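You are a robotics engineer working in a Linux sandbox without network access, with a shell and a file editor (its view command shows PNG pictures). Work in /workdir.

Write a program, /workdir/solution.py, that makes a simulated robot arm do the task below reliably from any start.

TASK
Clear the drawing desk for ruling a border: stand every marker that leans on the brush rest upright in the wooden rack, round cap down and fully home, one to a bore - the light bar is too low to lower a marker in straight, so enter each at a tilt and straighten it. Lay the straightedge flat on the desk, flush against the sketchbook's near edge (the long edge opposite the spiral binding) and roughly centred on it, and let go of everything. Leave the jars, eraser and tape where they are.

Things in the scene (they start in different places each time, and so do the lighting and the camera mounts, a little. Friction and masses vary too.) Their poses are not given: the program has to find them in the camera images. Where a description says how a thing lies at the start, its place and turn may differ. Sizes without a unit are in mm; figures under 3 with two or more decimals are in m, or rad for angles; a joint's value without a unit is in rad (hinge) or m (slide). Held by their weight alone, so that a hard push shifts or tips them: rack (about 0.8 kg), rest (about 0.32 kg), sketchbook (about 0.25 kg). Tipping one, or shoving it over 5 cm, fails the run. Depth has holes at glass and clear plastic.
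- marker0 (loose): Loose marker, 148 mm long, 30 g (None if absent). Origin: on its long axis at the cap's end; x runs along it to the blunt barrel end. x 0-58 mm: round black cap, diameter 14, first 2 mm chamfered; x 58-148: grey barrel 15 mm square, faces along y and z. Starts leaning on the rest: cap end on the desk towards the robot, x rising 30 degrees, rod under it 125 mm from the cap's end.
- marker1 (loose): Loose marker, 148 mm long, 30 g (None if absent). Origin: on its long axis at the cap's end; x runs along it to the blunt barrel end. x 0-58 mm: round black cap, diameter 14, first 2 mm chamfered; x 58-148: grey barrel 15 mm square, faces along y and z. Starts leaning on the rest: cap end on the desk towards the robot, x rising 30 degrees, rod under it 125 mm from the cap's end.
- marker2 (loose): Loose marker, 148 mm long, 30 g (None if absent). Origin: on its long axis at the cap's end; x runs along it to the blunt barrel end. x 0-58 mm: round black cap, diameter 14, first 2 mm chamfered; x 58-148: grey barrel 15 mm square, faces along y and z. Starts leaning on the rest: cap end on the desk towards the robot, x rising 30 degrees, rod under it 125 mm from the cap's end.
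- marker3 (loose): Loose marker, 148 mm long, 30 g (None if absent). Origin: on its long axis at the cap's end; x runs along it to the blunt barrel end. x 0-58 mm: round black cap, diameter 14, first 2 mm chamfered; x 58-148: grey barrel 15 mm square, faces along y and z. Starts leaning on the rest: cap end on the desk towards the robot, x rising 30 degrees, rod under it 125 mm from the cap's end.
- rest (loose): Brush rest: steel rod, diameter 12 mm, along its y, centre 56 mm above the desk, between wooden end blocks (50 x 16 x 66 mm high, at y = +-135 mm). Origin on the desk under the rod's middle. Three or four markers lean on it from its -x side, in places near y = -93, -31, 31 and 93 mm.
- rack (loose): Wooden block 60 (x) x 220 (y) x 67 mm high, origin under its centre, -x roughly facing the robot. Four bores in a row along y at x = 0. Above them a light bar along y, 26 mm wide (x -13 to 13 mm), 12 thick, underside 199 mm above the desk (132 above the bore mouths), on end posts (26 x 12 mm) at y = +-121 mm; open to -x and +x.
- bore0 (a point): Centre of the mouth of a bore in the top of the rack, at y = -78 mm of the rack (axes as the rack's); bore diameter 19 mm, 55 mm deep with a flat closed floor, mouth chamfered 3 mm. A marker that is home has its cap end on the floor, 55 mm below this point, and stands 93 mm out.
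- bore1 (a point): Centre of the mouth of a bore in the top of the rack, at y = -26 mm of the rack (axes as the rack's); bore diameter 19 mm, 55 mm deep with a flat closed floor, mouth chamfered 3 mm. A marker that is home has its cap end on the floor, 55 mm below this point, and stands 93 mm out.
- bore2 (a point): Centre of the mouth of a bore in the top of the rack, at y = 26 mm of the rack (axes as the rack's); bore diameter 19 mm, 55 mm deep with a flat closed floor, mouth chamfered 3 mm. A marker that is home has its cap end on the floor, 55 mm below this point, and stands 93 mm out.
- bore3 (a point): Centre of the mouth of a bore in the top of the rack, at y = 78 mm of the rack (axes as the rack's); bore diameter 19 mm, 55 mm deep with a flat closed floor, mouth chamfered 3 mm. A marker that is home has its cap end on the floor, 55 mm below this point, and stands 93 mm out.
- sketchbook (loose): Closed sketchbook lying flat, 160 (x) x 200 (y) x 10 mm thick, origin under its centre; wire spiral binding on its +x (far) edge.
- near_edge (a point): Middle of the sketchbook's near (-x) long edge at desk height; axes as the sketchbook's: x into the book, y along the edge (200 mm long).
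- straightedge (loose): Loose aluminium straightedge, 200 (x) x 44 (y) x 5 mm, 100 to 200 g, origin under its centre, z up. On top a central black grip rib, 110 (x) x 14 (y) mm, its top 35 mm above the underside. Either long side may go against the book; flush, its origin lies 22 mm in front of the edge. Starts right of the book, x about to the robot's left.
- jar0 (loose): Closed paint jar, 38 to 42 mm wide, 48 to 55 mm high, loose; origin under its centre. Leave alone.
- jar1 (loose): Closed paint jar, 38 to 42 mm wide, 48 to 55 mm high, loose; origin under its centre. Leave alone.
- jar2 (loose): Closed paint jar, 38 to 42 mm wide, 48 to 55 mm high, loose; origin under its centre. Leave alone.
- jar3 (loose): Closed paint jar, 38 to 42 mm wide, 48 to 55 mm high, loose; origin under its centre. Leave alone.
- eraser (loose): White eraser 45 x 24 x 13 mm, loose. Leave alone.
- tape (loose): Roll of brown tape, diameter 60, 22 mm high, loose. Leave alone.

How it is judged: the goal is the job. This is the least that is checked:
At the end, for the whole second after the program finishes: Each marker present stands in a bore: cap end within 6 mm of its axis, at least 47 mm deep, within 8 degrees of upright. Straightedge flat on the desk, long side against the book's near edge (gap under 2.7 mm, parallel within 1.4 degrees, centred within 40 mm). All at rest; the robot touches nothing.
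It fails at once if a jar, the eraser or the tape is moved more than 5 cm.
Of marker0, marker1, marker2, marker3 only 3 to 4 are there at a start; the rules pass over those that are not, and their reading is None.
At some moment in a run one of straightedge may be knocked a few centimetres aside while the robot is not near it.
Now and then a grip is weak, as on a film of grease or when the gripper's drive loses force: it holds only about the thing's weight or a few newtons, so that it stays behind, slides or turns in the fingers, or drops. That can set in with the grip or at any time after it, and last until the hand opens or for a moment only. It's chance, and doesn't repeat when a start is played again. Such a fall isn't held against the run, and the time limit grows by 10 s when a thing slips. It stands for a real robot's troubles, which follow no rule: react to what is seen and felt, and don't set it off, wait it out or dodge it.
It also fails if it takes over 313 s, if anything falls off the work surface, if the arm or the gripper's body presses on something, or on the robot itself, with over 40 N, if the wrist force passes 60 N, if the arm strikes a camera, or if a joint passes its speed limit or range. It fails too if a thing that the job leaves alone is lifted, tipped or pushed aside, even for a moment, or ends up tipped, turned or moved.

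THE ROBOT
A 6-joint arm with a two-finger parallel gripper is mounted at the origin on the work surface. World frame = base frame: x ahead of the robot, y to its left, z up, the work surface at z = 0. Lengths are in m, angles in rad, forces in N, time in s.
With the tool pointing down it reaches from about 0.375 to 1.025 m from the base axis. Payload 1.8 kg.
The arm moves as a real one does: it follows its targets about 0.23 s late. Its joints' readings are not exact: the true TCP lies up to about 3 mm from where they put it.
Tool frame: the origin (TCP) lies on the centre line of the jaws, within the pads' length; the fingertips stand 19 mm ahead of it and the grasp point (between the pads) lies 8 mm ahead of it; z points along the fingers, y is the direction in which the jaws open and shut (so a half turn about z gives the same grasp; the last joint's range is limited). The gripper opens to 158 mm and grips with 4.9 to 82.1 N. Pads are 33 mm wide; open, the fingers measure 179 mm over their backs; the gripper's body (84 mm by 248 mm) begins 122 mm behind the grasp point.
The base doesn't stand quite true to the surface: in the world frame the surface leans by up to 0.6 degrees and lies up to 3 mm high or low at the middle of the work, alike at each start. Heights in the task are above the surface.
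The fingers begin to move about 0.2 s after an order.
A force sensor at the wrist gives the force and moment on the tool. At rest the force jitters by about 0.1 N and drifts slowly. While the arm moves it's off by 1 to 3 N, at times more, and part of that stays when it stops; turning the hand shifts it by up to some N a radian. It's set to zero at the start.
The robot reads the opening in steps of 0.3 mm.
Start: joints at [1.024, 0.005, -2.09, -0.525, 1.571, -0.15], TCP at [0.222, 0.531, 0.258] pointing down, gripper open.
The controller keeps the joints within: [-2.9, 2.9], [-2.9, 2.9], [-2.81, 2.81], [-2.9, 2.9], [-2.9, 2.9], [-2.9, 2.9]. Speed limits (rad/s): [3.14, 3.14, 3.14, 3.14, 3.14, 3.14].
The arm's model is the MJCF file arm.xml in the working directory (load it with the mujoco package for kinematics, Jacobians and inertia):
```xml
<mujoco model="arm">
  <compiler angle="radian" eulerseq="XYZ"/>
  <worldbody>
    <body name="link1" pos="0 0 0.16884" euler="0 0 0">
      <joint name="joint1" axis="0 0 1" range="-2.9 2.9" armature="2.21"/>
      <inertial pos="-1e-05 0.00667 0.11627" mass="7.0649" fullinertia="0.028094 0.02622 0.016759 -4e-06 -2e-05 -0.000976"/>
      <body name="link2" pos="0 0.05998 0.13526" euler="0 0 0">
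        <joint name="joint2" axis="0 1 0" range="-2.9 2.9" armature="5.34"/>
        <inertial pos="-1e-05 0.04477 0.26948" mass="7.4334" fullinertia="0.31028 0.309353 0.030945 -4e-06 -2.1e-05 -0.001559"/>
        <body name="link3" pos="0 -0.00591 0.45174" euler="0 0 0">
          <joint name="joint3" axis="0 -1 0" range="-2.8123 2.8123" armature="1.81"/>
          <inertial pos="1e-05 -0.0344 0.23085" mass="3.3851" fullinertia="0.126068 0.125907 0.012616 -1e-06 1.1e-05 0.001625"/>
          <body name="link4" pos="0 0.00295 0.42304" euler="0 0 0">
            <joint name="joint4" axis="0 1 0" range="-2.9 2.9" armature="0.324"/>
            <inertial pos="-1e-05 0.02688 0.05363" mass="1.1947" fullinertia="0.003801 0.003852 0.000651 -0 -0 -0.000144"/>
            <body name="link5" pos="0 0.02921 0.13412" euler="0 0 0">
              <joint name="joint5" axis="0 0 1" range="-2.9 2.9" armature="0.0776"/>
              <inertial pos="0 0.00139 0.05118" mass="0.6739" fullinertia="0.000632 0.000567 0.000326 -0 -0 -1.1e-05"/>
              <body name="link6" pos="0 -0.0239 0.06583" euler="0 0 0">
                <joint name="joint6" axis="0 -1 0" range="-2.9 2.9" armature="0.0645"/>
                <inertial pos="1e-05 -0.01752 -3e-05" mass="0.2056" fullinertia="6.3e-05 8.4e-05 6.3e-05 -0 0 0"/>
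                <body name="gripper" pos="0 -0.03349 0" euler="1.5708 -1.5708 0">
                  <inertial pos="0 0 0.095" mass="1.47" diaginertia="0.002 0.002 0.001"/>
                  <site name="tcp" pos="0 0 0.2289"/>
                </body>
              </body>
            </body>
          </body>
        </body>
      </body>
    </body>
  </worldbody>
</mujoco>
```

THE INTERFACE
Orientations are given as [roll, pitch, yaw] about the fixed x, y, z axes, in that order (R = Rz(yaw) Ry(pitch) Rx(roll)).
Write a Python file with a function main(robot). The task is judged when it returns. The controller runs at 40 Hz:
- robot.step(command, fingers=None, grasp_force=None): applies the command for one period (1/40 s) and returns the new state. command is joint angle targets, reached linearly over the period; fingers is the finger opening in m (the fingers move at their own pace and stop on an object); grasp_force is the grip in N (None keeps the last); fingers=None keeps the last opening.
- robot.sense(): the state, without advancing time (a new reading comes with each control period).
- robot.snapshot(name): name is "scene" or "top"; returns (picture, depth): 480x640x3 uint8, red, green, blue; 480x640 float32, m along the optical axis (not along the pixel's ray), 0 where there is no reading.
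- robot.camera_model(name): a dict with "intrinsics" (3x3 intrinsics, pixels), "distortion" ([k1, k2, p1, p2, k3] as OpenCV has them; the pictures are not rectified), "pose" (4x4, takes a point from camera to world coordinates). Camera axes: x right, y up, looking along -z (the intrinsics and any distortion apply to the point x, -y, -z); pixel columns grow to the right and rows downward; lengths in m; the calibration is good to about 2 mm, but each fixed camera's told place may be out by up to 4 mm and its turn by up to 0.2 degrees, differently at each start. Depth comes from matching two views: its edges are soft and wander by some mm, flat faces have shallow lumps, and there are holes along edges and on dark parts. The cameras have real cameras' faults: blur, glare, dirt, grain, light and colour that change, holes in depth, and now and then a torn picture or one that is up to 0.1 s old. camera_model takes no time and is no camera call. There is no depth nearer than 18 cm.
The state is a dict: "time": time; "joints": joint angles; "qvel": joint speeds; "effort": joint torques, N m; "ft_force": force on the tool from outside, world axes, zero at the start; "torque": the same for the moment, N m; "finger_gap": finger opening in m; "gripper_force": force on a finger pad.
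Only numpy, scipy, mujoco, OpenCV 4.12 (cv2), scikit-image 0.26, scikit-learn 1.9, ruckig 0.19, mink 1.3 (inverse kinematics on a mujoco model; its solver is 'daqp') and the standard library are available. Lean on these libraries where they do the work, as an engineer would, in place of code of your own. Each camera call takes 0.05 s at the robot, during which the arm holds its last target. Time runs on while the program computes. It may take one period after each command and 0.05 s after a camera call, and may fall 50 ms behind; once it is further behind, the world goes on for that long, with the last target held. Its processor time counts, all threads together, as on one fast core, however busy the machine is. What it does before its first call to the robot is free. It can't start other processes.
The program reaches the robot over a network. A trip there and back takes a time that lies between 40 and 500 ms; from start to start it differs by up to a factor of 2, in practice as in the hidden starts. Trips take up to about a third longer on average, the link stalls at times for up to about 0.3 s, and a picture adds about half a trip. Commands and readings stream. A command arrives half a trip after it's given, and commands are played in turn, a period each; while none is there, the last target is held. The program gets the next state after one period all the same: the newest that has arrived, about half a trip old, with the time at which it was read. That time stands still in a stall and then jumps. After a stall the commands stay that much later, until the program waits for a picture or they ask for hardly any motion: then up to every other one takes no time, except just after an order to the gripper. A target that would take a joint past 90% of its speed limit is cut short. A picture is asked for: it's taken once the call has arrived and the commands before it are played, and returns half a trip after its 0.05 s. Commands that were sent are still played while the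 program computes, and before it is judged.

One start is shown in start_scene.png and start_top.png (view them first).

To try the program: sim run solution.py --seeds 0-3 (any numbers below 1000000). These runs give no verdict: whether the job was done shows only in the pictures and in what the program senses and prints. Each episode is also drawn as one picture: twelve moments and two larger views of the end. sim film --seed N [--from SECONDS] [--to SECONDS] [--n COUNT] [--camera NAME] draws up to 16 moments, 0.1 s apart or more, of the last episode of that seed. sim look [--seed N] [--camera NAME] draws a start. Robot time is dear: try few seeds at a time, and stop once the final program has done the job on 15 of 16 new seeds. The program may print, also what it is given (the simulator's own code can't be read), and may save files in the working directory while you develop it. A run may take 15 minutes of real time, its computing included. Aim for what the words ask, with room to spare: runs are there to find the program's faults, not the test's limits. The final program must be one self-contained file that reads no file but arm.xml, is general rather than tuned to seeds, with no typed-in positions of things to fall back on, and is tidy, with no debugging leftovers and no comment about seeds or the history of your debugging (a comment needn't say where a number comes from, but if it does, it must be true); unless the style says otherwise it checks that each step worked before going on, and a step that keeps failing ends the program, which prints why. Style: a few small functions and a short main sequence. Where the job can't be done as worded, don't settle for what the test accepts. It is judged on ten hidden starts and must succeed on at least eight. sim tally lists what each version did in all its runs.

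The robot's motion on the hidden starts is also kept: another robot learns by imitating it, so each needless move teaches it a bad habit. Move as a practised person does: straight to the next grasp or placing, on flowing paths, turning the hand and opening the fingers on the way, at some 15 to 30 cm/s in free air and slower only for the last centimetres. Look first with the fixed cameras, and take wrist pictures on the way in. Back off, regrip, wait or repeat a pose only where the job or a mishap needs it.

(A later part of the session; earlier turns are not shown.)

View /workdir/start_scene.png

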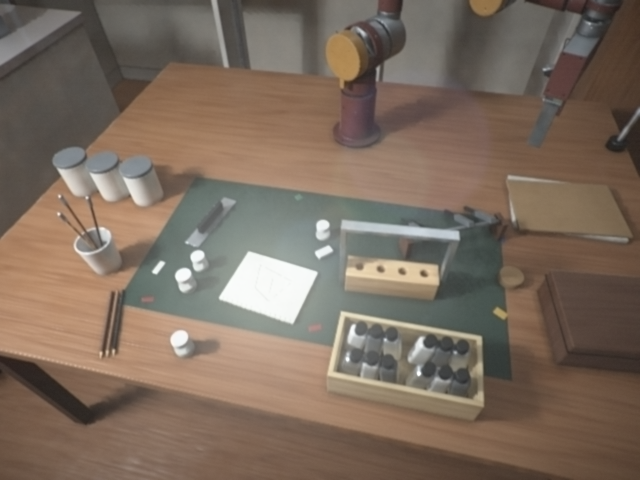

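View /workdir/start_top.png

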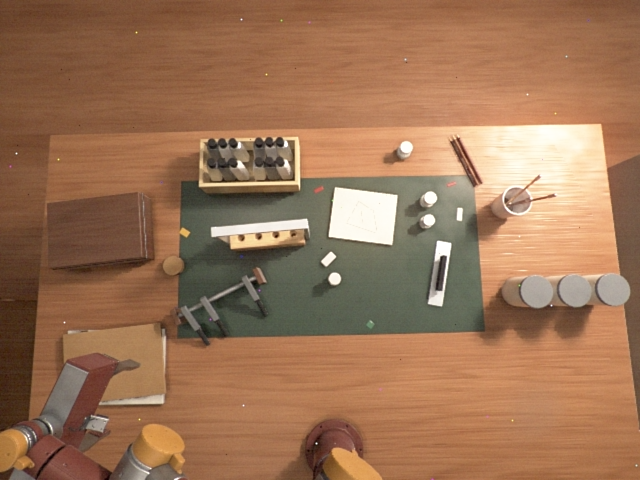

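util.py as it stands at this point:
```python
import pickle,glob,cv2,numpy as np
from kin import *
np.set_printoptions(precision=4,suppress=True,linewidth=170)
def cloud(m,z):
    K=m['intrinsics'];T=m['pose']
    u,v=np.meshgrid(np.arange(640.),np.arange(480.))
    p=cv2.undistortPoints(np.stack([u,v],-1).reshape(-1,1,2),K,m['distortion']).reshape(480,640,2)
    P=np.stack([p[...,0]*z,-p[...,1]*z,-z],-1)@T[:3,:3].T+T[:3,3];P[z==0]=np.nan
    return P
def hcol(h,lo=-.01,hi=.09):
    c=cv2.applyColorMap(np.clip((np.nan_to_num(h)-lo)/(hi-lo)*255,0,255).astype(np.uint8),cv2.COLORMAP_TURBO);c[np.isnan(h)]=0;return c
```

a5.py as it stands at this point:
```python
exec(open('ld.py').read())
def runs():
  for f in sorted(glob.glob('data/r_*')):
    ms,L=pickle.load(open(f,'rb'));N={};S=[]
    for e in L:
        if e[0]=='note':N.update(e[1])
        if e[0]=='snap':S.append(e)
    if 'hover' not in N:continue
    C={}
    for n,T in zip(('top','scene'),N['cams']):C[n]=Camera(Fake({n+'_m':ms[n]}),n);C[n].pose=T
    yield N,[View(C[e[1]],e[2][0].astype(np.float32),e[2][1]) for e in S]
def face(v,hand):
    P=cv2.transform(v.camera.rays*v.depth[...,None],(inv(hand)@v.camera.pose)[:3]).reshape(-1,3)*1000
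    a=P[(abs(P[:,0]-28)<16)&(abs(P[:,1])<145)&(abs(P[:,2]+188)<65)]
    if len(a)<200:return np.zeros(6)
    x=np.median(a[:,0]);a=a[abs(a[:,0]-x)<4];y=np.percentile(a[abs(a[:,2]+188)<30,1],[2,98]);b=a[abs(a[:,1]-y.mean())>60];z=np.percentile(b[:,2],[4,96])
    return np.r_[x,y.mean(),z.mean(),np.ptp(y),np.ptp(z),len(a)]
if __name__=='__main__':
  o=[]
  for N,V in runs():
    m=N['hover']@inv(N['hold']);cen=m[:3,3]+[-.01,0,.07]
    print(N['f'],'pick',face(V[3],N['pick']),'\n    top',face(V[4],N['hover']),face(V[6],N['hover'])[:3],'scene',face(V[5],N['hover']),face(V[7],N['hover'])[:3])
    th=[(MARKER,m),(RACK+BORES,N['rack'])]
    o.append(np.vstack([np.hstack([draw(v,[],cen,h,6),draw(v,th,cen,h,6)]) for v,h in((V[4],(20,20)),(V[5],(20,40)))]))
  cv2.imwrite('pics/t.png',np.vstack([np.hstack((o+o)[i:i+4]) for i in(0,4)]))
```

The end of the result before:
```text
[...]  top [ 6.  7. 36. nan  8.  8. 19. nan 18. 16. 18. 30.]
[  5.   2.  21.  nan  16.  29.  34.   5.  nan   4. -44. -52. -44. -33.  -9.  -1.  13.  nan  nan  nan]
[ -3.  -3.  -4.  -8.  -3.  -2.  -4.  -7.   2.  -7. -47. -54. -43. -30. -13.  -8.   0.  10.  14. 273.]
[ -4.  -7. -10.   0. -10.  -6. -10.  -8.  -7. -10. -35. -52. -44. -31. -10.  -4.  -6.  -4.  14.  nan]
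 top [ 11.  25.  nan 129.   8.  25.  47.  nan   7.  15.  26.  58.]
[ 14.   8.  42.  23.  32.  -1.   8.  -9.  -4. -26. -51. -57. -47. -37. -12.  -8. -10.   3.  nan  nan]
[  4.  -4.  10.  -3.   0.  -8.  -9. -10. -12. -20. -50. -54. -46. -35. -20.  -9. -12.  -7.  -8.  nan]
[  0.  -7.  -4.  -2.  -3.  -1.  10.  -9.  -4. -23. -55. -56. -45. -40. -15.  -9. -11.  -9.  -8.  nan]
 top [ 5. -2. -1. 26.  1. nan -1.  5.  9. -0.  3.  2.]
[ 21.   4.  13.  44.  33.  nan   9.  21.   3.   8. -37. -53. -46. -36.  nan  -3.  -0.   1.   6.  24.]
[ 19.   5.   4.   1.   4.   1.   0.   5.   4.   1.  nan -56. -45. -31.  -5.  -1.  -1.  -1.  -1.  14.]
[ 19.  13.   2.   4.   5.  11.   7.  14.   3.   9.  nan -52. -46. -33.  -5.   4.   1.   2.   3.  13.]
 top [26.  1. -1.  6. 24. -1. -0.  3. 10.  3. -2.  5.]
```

```bash
cd /workdir; cat > p2b_hand.py <<'E'

# The outer face of the gripper's body as each camera's depth shows it, in the hand's frame.
BODY_FACE = {"top": (0.025, 0, -0.1935), "scene": (0.025, 0, -0.186)}


def hand_error(views, hand):
    """Where the pictures show the hand, less where its joints put it."""
    errors = []
    for view in views:
        points = carry(inv(hand), view.cloud(0.4)) - BODY_FACE[view.camera.name]
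        points = points[(np.abs(points) < (0.016, 0.145, 0.065)).all(axis=1)]
        if len(points) < 1500:
            continue
        x = np.median(points[:, 0])
        points = points[np.abs(points[:, 0] - x) < 0.004]
        across = np.percentile(points[np.abs(points[:, 2]) < 0.03, 1], [2, 98])
        along = np.percentile(points[np.abs(points[:, 1]) > 0.06, 2], [4, 96])
        if abs(np.ptp(across) - 0.228) < 0.008 and abs(np.ptp(along) - 0.085) < 0.005:
            errors.append(hand[:3, :3] @ [x, across.mean(), along.mean()])
    return np.mean(errors, axis=0) if errors else np.zeros(3)


def slipped(marker, slips, points):
    """Points of a marker for each slip (along, sideways, across, turn about the grasp point)."""
    along, sideways, across, turn = slips.T[..., None]
    x, y, z = (np.asarray(points) / 1000 - (GRASP_ALONG, 0, 0)).T
    c, s = np.cos(turn), np.sin(turn)
    return carry(marker, np.stack([GRASP_ALONG + along + c * x - s * z, sideways + y, across + s * x + c * z], -1))


def marker_evidence(top, scene, marker, slips):
    """How well each slip agrees with the pictures: by depth (-1 to 1), and edge by edge (-1 to 1)."""
    def brightening(view, points, outward, signed=True):
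        here = view.camera.project(slipped(marker, slips, points))[0]
        normal = view.camera.project(slipped(marker, slips[[len(slips) // 2]], np.add(points, outward)))[0]
        normal = normal - here[len(slips) // 2]
        normal /= np.linalg.norm(normal, axis=-1, keepdims=True)
        rise = (sample(view.picture, here + normal) - sample(view.picture, here - normal)).mean(axis=1)
        rise = rise.mean(axis=-1) if signed else np.linalg.norm(rise, axis=-1) / 1.7
        return rise / (np.abs(rise) + 25)

    gaps = scene.behind(slipped(marker, slips, [(x, 0, -7) for x in range(8, 144, 9)]))
    solid = np.nan_to_num(np.where(gaps > 0.025, -1, np.exp(-(gaps / 0.009) ** 2))).mean(axis=1)
    row = (-3, 0, 3)
    edges = [brightening(scene, [(0.5, y, -5) for y in (-2, 0, 2)], (-1, 0, 0)),
             brightening(scene, [(x, 7, 0) for x in (5, 8, 11, 14)], (0, 1, 0)),
             brightening(scene, [(x, -7, 0) for x in (5, 8, 11, 14)], (0, -1, 0)),
             brightening(scene, [(148, y, 7.5) for y in row], (0, 0, -1)),
             brightening(scene, [(148, y, -7.5) for y in row], (0, 0, 1)),
             brightening(top, [(148, y, 7.5) for y in row], (0, 0, 1), signed=False),
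             brightening(top, [(148, y, -7.5) for y in row], (0, 0, 1), signed=False)]
    return solid, np.transpose(edges)


def held_marker(top, scene, marker):
    """The pose of the marker that is held near the rack and expected at marker; None if it is not seen."""
    slip = np.zeros(4)
    for counts, steps in (((13, 0, 6, 9), (3, 0, 3, 3)), ((4, 3, 4, 4), (1.2, 1, 1.2, 1)), ((3, 3, 3, 3), (0.4, 0.4, 0.4, 0.3))):
        grid = np.stack(np.meshgrid(*(np.arange(-n, n + 1) for n in counts)), -1).reshape(-1, 4)
        slips = slip + grid * steps * (0.001, 0.001, 0.001, DEG)
        solid, edges = marker_evidence(top, scene, marker, slips)
        surprise = np.log1p((slips / (0.008, 0.003, 0.008, 1.5 * DEG)) ** 2).sum(axis=1)
        best = np.argmax(3 * solid + edges.sum(axis=1) - 0.1 * surprise)
        slip = slips[best]
    NOTE(slip=slip, solid=solid[best], edges=edges[best])
    if solid[best] < 0.3 or edges[best].mean() < 0.25:
        return None
    return marker @ at(GRASP_ALONG + slip[0], slip[1], slip[2]) @ pitched(slip[3]) @ at(-GRASP_ALONG)

E
cat > a7.py <<'E'
exec(open('a5.py').read().split("if __name__=='__main__':\n  o=[]\n  for N,V")[0]);exec(open('p2b_hand.py').read())
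GRASP_ALONG=.085
def NOTE(**k): print('   ',k['slip']*[1000,1000,1000,1/DEG],round(k['solid'],2),(k['edges']*100).round())
o=[]
for N,V in runs():
    for k in (4,6):
        t=time.process_time()
        e=hand_error(V[k:k+2],N['hover']);E=at(*e)
        hold=inv(N['m'])@E@N['pick']
        m=E@N['hover']@inv(hold)
        print('err',e*1000,end='')
        m2=held_marker(V[k],V[k+1],m)
        if k==6:
            for a,b,tt in((.02,0,0),(-.02,.005,10),(0,0,-20)):
                m3=held_marker(V[k],V[k+1],m@at(.085+a,0,b)@pitched(tt*DEG)@at(-.085))
                if m3 is not None:print('       ',(m3-m2)[:3,3]*1000)
        else: print(time.process_time()-t)
    cen=m[:3,3]+[-.01,0,.07]
    o.append(np.vstack([np.hstack([draw(v,[(MARKER,m)],cen,h,6),draw(v,[(MARKER,m2)],cen,h,6)]) for v,h in((V[6],(20,20)),(V[7],(20,40)))]))
cv2.imwrite('pics/t.png',np.vstack([np.hstack((o+o)[i:i+4]) for i in(0,4)]))
E
OPENBLAS_NUM_THREADS=1 python a7.py
```

View /workdir/pics/t.png

```text
err [-0.9  1.1  0.4]    [-5.4  1.4 -2.6 -3. ] 0.7 [38. 59. 63. 53. 46. 72. 51.]
0.08076878100000007
err [-1.2  1.3 -0.1]    [-5.6  1.  -3.  -3. ] 0.67 [37. 59. 61. 52. 46. 70. 48.]
    [-25.6   1.   -3.2  -3.3] 0.67 [38. 59. 61. 52. 46. 71. 48.]
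        [-0.2 -0.  -0. ]
    [-27.8   0.   -2.  -23.6] 0.75 [68. 49. 48.  7. 68. 44. 64.]
        [ -6.7  -1.2 -42.1]
    [-4.2  1.  -4.8 16.7] 0.67 [38. 59. 61. 52. 46. 71. 48.]
        [-0.4 -0.  -0.1]
err [ 0.2  3.9 -2.6]    [ 0.2  4.2 -2.  -0.7] 0.69 [42. 46. 42. 53. 30. 63. 52.]
0.07366661799999996
err [-0.2  4.3 -2.7]    [-1.   3.  -1.2 -0.3] 0.71 [34. 48. 36. 55. 31. 65. 38.]
    [-21.4   3.   -0.4  -0.1] 0.69 [33. 48. 35. 55. 30. 65. 46.]
        [-0.4 -0.1 -0.5]
    [-24.8   2.    4.2 -15. ] 0.66 [52. 57. 57. 72. -4. 42. 53.]
        [ -1.8  -1.3 -45.7]
    [-41.4   2.6 -16.    8.6] 0.78 [67. 49. 47. 39. 30. 60. 24.]
        [ -6.   -1.2 -44.5]
err [-2.4 -0.   0.4]    [-1.2  1.6 -2.2 -0.4] 0.72 [64. 62. 73. 58. 38. 52. 53.]
0.06866404600000009
err [-1.9  0.5 -0.5]    [ 0.4  1.4 -3.4 -1. ] 0.72 [71. 63. 72. 58. 39. 50. 52.]
    [-19.8   1.4  -3.4  -1. ] 0.73 [70. 64. 72. 58. 40. 50. 52.]
        [ 0.   0.  -0.2]
    [ 18.4   1.4 -11.6 -11. ] 0.73 [70. 63. 72. 58. 40. 50. 52.]
        [-0.1 -0.  -0.3]
    [ 1.2  1.4 -3.  19. ] 0.73 [70. 64. 72. 58. 40. 50. 52.]
        [-0.1 -0.  -0.3]
err [2.3 0.7 0.6]    [-6.4  0.6 -3.8  1.3] 0.74 [48. 77. 74. 58. 57. 44. 78.]
0.067925456
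err [1.9 1.3 0.3]    [-7.2  1.6 -4.2  2. ] 0.76 [36. 75. 76. 61. 56. 56. 81.]
    [-27.4   1.6  -4.4   2.4] 0.77 [38. 75. 75. 61. 56. 56. 80.]
        [0.8 0.  0. ]
    [ 6.8  2.  -3.8 -0.7] 0.54 [70. 74. 70. 65. 38. 73. 54.]
        [ 5.1  0.6 -3.2]
    [-5.4  1.6 -6.8 22.4] 0.77 [39. 75. 75. 60. 56. 56. 81.]
        [1.  0.  0.1]
err [3.7 2.3 2.1]    [-3.   4.2  0.  -0.7] 0.69 [55. 71. 72. 63. 52. 63. 58.]
0.06828257699999996
err [3.4 2.1 1.9]    [-0.6  3.4 -1.6 -1. ] 0.71 [50. 73. 69. 63. 47. 63. 62.]
    [-31.2   1.4   6.    4.4] 0.52 [16. 73. 57. 61. 53. 64. 43.]
        [  2.9  -2.  -10. ]
    [2.  0.  7.4 0.6] 0.4 [55. 71. 65. 54. 50. 48. 57.]
        [  7.   -3.3 -16.1]
    [-36.    1.6 -17.    6.4] 0.63 [64. 71. 48.  7. 68. 54. 72.]
        [ -7.   -1.9 -39.6]
err [-0.2 -0.4  2.7]    [-2.4  2.  -1.4  0. ] 0.61 [54. 64. 66. 53. 35. 65. 69.]
0.067001066
err [-0.4  0.9  2.5]    [-2.   2.  -2.2  0. ] 0.64 [55. 60. 67. 54. 25. 65. 69.]
    [-22.    2.   -2.2   0. ] 0.64 [55. 60. 67. 54. 25. 65. 69.]
        [ 0.  0. -0.]
    [-31.    0.    1.2 -26. ] 0.76 [75. 60. 56.  7. 64. 58. 69.]
        [-14.6  -2.1 -50.5]
    [-40.8   0.  -16.2   5.6] 0.74 [65. 58. 54. 14. 65. 60. 68.]
        [-11.9  -2.1 -43.4]
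err [-1.2 -0.5 -1.5]    [-1.2  1.  -0.8 -0.3] 0.72 [73. 69. 61. 62. 57. 78. 69.]
0.06706625599999994
err [-1.5 -0.7 -1.9]    [-1.   1.  -1.2  0. ] 0.69 [73. 68. 60. 66. 57. 77. 71.]
    [-21.    1.   -1.2   0. ] 0.69 [73. 68. 60. 66. 57. 77. 71.]
        [-0.  0.  0.]
    [ 16.    1.8  -7.8 -10.3] 0.74 [71. 67. 65. 59. 55. 77. 70.]
        [-1.3  0.7 -2.3]
    [-2.8  2.  -0.8 19.6] 0.75 [72. 65. 65. 59. 54. 78. 70.]
        [-1.6  0.9 -2.3]
```

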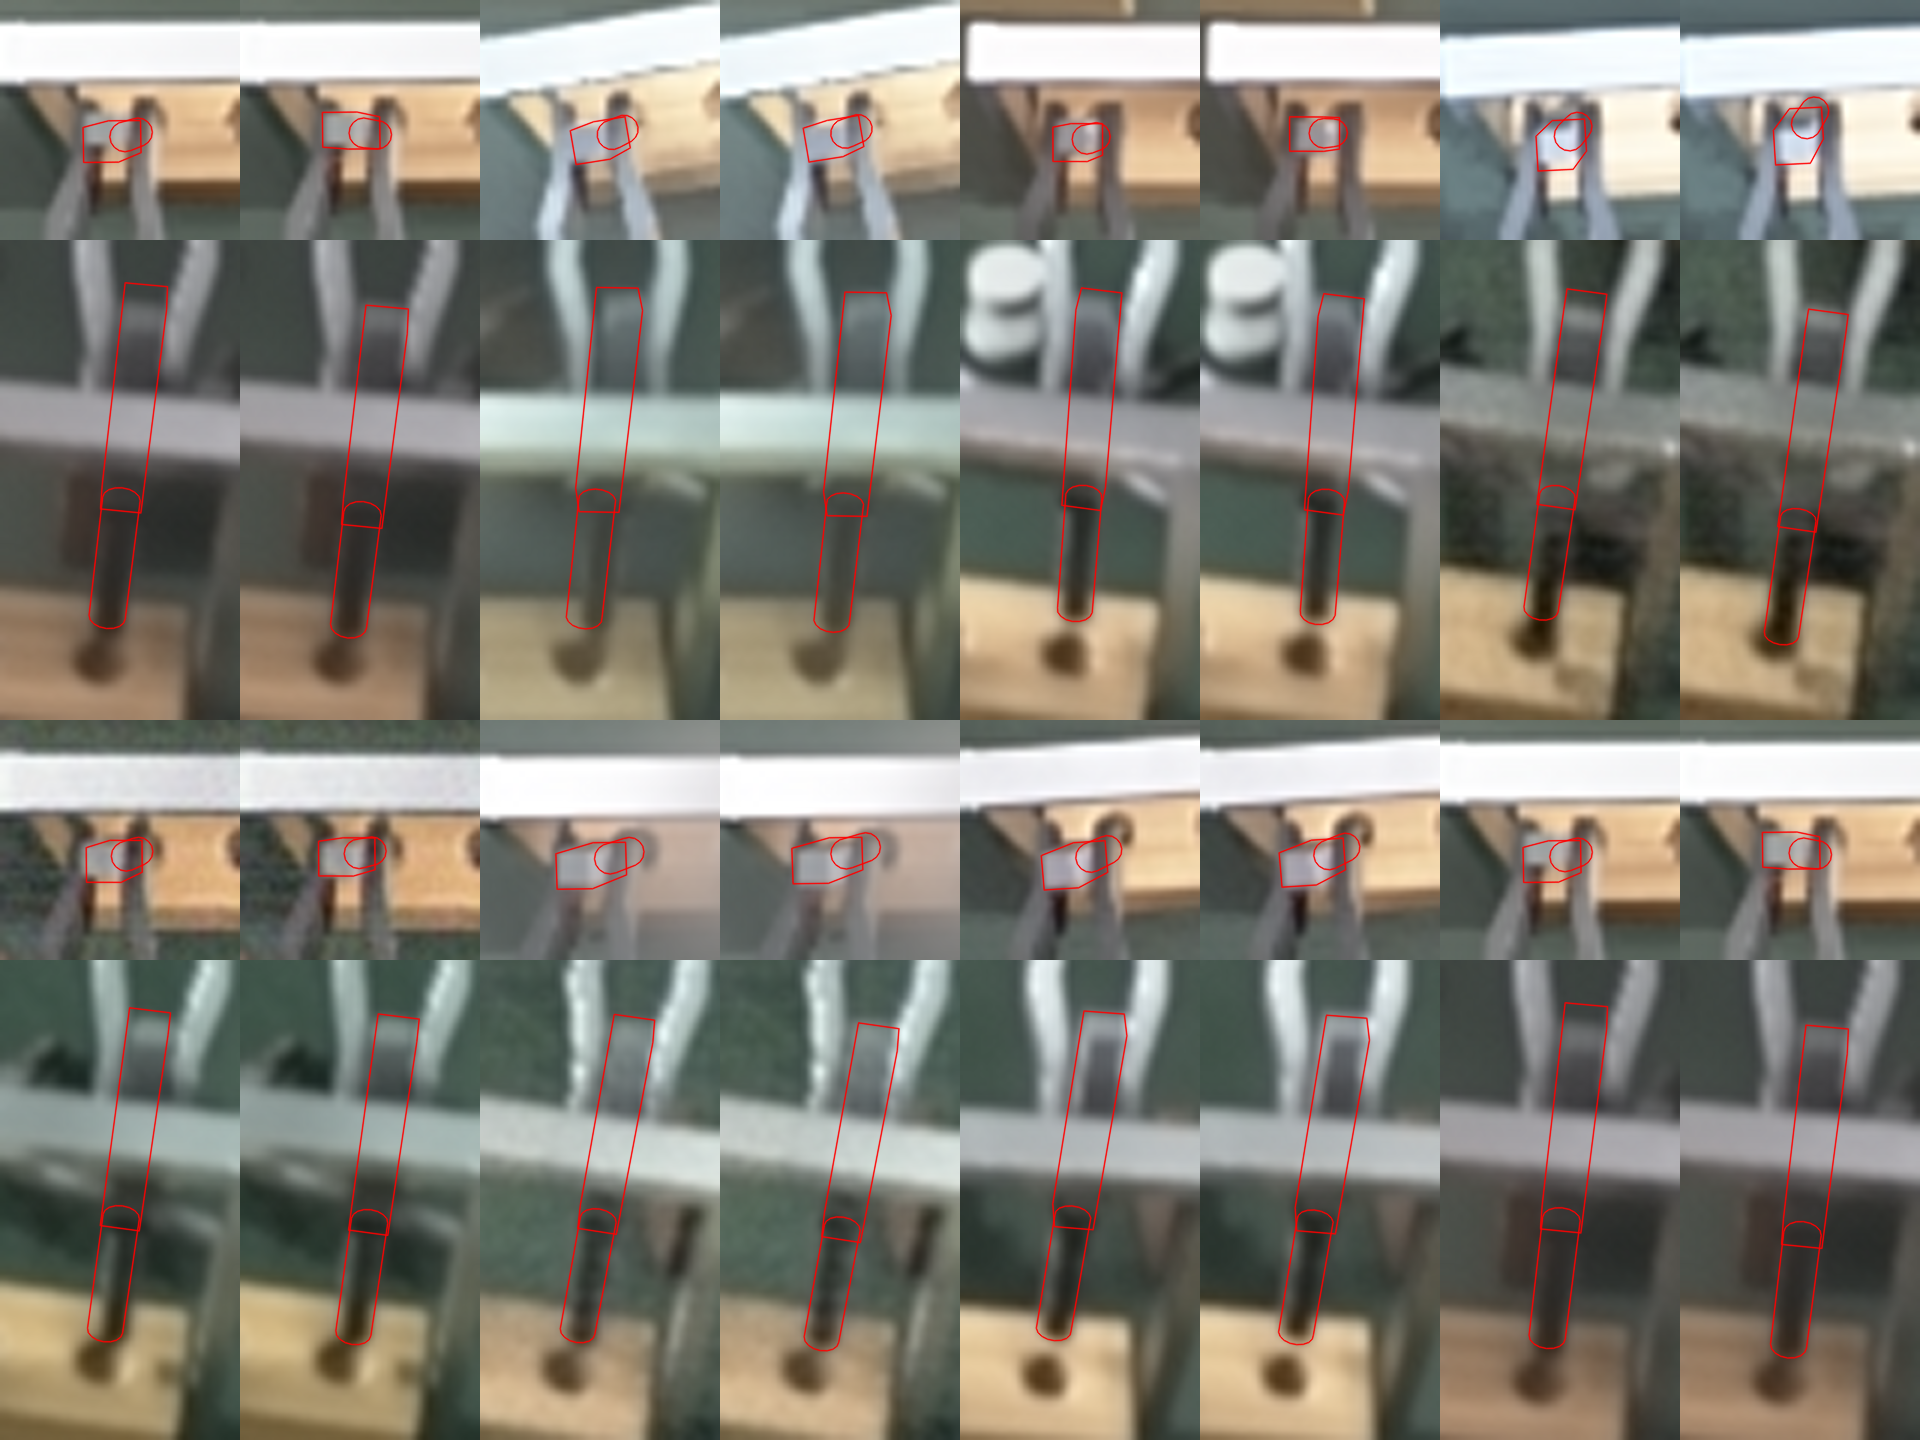

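```bash
cd /workdir; cat > a8.py <<'E'
from util import *
o=[]
for f in sorted(glob.glob('data/g_*')):
    d=pickle.load(open(f,'rb'))
    for n in('top','scene'):
        G=np.array([cv2.GaussianBlur(x[0].mean(2).astype(np.float32),(0,0),1) for x in d[n]]);G/=G.mean((1,2),keepdims=True);md=np.median(G,0)
        r=np.abs(G-md).mean(2);Z=np.array([x[1] for x in d[n]])
        print(n,(r.max(1)*100).round(1),(Z==0).mean((1,2)).round(3),end=' | ')
        for i in range(4):
            if r[i].max()>2*np.median(r.max(1)):o.append(np.hstack([d[n][i][0][...,::-1],cv2.cvtColor(np.clip(128+(G[i]-md)*600,0,255).astype(np.uint8),cv2.COLOR_GRAY2BGR),hcol(Z[i]-np.median(Z,0),-.02,.02)]))
    print()
if o:cv2.imwrite('pics/t.png',np.vstack(o[:3]))
print(len(o))
E
python a8.py
```

```text
top [0.6 0.7 0.9 0.5] [0.027 0.027 0.028 0.027] | scene [2.2 3.5 3.2 2.2] [0.041 0.041 0.04  0.041] | 
top [3.1 2.9 2.5 3.4] [0.026 0.026 0.026 0.026] | scene [1.8 0.8 0.8 1.7] [0.041 0.042 0.041 0.041] | 
top [0.4 0.2 0.2 0.2] [0.025 0.026 0.025 0.025] | scene [10.8 12.8 13.7 11.3] [0.042 0.042 0.042 0.041] | 
top [0.5 0.2 0.3 0.2] [0.026 0.026 0.026 0.026] | scene [5.  2.4 2.3 5.4] [0.042 0.041 0.043 0.042] | 
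top [0.1 0.1 0.3 0.1] [0.026 0.026 0.026 0.027] | scene [5.1 4.4 4.1 5.6] [0.043 0.042 0.043 0.043] | 
top [0.4 0.6 1.2 0.3] [0.024 0.025 0.025 0.024] | scene [1.  1.2 1.3 1. ] [0.04  0.041 0.041 0.039] | 
top [7.3 3.9 4.1 7. ] [0.027 0.025 0.027 0.025] | scene [1.6 1.5 1.1 1.5] [0.042 0.041 0.042 0.041] | 
top [2.7 4.2 9.9 2. ] [0.026 0.025 0.026 0.026] | scene [ 2.5 11.7  5.2  3.6] [0.042 0.042 0.042 0.043] | 
top [3.  3.  3.5 2.4] [0.026 0.026 0.025 0.025] | scene [0.7 0.9 1.  0.8] [0.043 0.043 0.042 0.043] | 
top [4.9 2.4 2.4 5. ] [0.025 0.026 0.026 0.026] | scene [0.5 0.2 0.3 0.1] [0.045 0.043 0.043 0.043] | 
top [0.5 0.5 0.6 0.5] [0.026 0.027 0.026 0.027] | scene [1.  0.6 0.6 1. ] [0.039 0.039 0.039 0.039] | 
top [16.1  4.5 11.8  3.3] [0.025 0.026 0.026 0.026] | scene [0.3 0.2 0.4 0.2] [0.042 0.042 0.043 0.042] | 
top [0.4 0.6 0.6 0.5] [0.027 0.027 0.027 0.027] | scene [2.2 3.7 3.7 2.8] [0.044 0.043 0.045 0.043] | 
top [0.7 0.6 0.9 0.7] [0.026 0.026 0.025 0.025] | scene [1.  1.2 1.2 1.1] [0.039 0.04  0.039 0.04 ] | 
top [13.  16.6 19.4 11.9] [0.026 0.026 0.025 0.026] | scene [11.2 16.1 33.8  8.8] [0.044 0.042 0.041 0.042] | 
top [1.7 2.  1.5 1.6] [0.026 0.026 0.027 0.027] | scene [1.1 1.  0.9 1.3] [0.043 0.043 0.043 0.043] | 
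6
```

View /workdir/pics/t.png

```bash
cd /workdir; cat > a9.py <<'E'
from util import *
for j,f in enumerate(sorted(glob.glob('data/g_*'))):
    d=pickle.load(open(f,'rb'))
    for n in('top','scene'):
        G=[x[0].mean(2).astype(np.float32) for x in d[n]];G=[cv2.GaussianBlur(g,(0,0),1)-cv2.GaussianBlur(g,(0,0),3) for g in G]
        S=np.array([[[cv2.phaseCorrelate(G[i][y:y+60,100:560].copy(),G[0][y:y+60,100:560].copy())[0] for y in range(130,400,45)]] for i in (1,2,3)])
        print(j,n,np.abs(S).max((1,2)).round(2).tolist(),end=' ')
    print()
E
python a9.py
```

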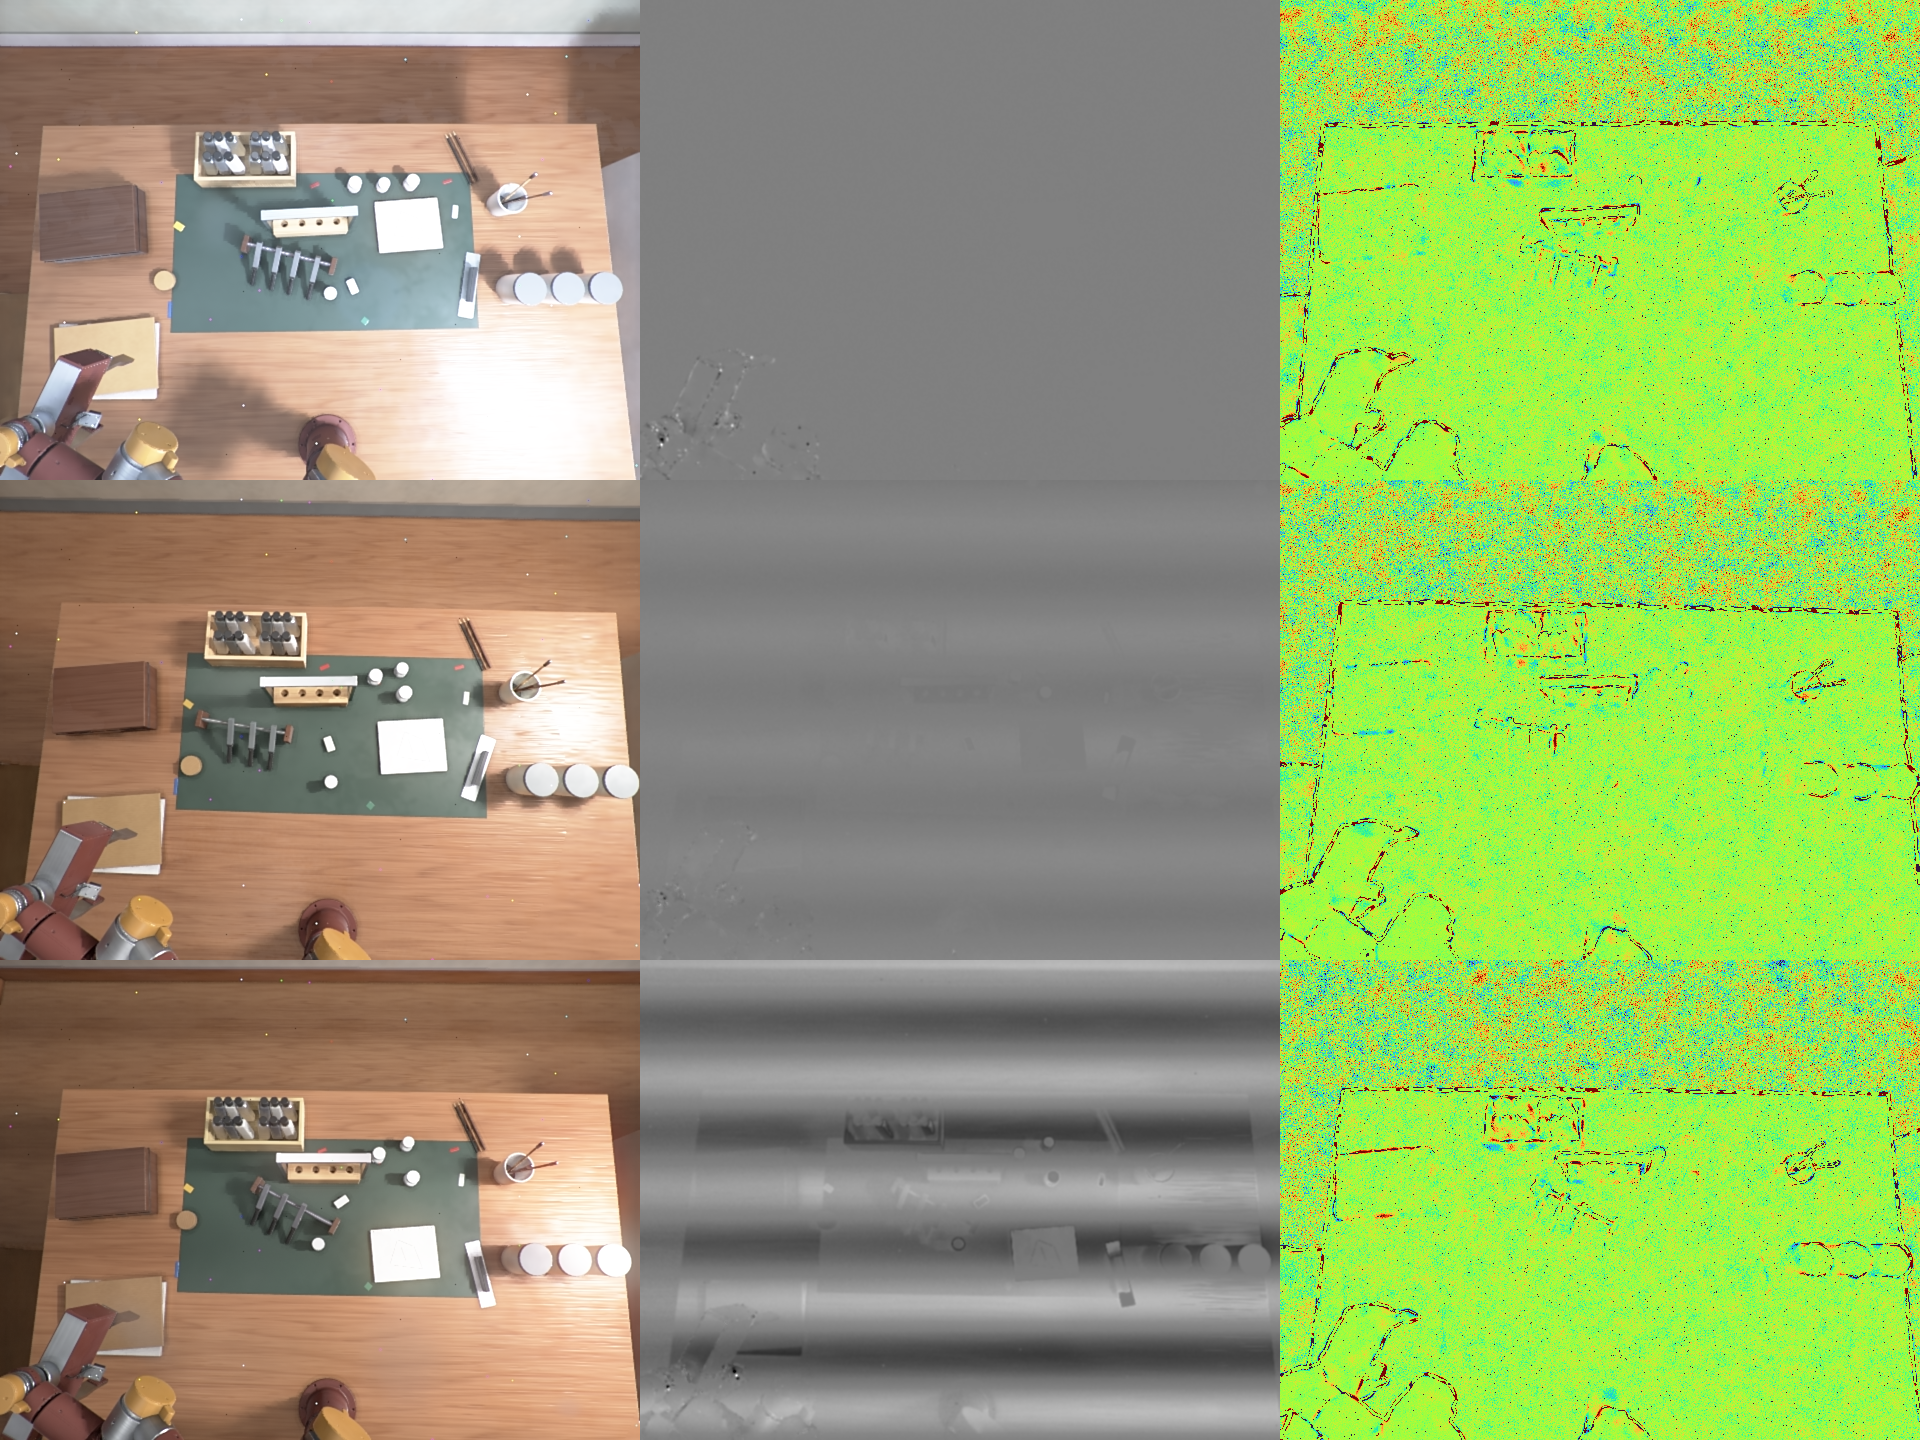

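```text
0 top [[0.05, 0.04], [0.01, 0.03], [0.08, 0.06]] 0 scene [[0.02, 0.02], [0.02, 0.01], [0.02, 0.01]] 
1 top [[0.04, 0.04], [0.09, 0.05], [0.03, 0.02]] 1 scene [[0.01, 0.0], [0.01, 0.01], [0.01, 0.01]] 
2 top [[0.05, 0.02], [0.01, 0.04], [0.04, 0.03]] 2 scene [[0.05, 0.06], [0.04, 0.04], [0.03, 0.05]] 
3 top [[0.1, 0.03], [0.1, 0.01], [0.06, 0.01]] 3 scene [[0.03, 0.03], [0.02, 0.02], [0.02, 0.02]] 
4 top [[0.07, 0.02], [0.07, 0.05], [0.03, 0.02]] 4 scene [[0.06, 0.05], [0.03, 0.05], [0.04, 0.09]] 
5 top [[0.01, 0.03], [0.0, 0.01], [0.0, 0.02]] 5 scene [[0.02, 0.02], [0.01, 0.01], [0.02, 0.02]] 
6 top [[0.06, 0.04], [0.02, 0.07], [0.03, 0.06]] 6 scene [[0.05, 0.02], [0.06, 0.02], [0.04, 0.02]] 
7 top [[0.05, 0.02], [0.02, 0.03], [0.03, 0.03]] 7 scene [[0.02, 0.03], [0.01, 0.01], [0.02, 0.01]] 
8 top [[0.05, 0.03], [0.04, 0.03], [0.1, 0.06]] 8 scene [[0.01, 0.02], [0.01, 0.03], [0.02, 0.03]] 
9 top [[0.02, 0.03], [0.02, 0.03], [0.03, 0.03]] 9 scene [[0.01, 0.01], [0.01, 0.01], [0.01, 0.01]] 
10 top [[0.02, 0.05], [0.03, 0.04], [0.02, 0.04]] 10 scene [[0.01, 0.01], [0.01, 0.01], [0.05, 0.02]] 
11 top [[0.04, 0.08], [0.07, 0.13], [0.04, 0.1]] 11 scene [[0.01, 0.01], [0.01, 0.01], [0.01, 0.01]] 
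12 top [[0.08, 0.03], [0.08, 0.03], [0.02, 0.02]] 12 scene [[0.02, 0.03], [0.02, 0.04], [0.02, 0.02]] 
13 top [[0.04, 0.04], [0.04, 0.03], [0.04, 0.02]] 13 scene [[0.01, 0.02], [0.01, 0.01], [0.01, 0.02]] 
14 top [[0.03, 0.05], [0.12, 0.05], [0.05, 0.04]] 14 scene [[0.04, 0.07], [0.05, 0.09], [0.06, 0.07]] 
15 top [[0.08, 0.03], [0.03, 0.03], [0.03, 0.06]] 15 scene [[0.03, 0.01], [0.01, 0.04], [0.03, 0.03]]
```

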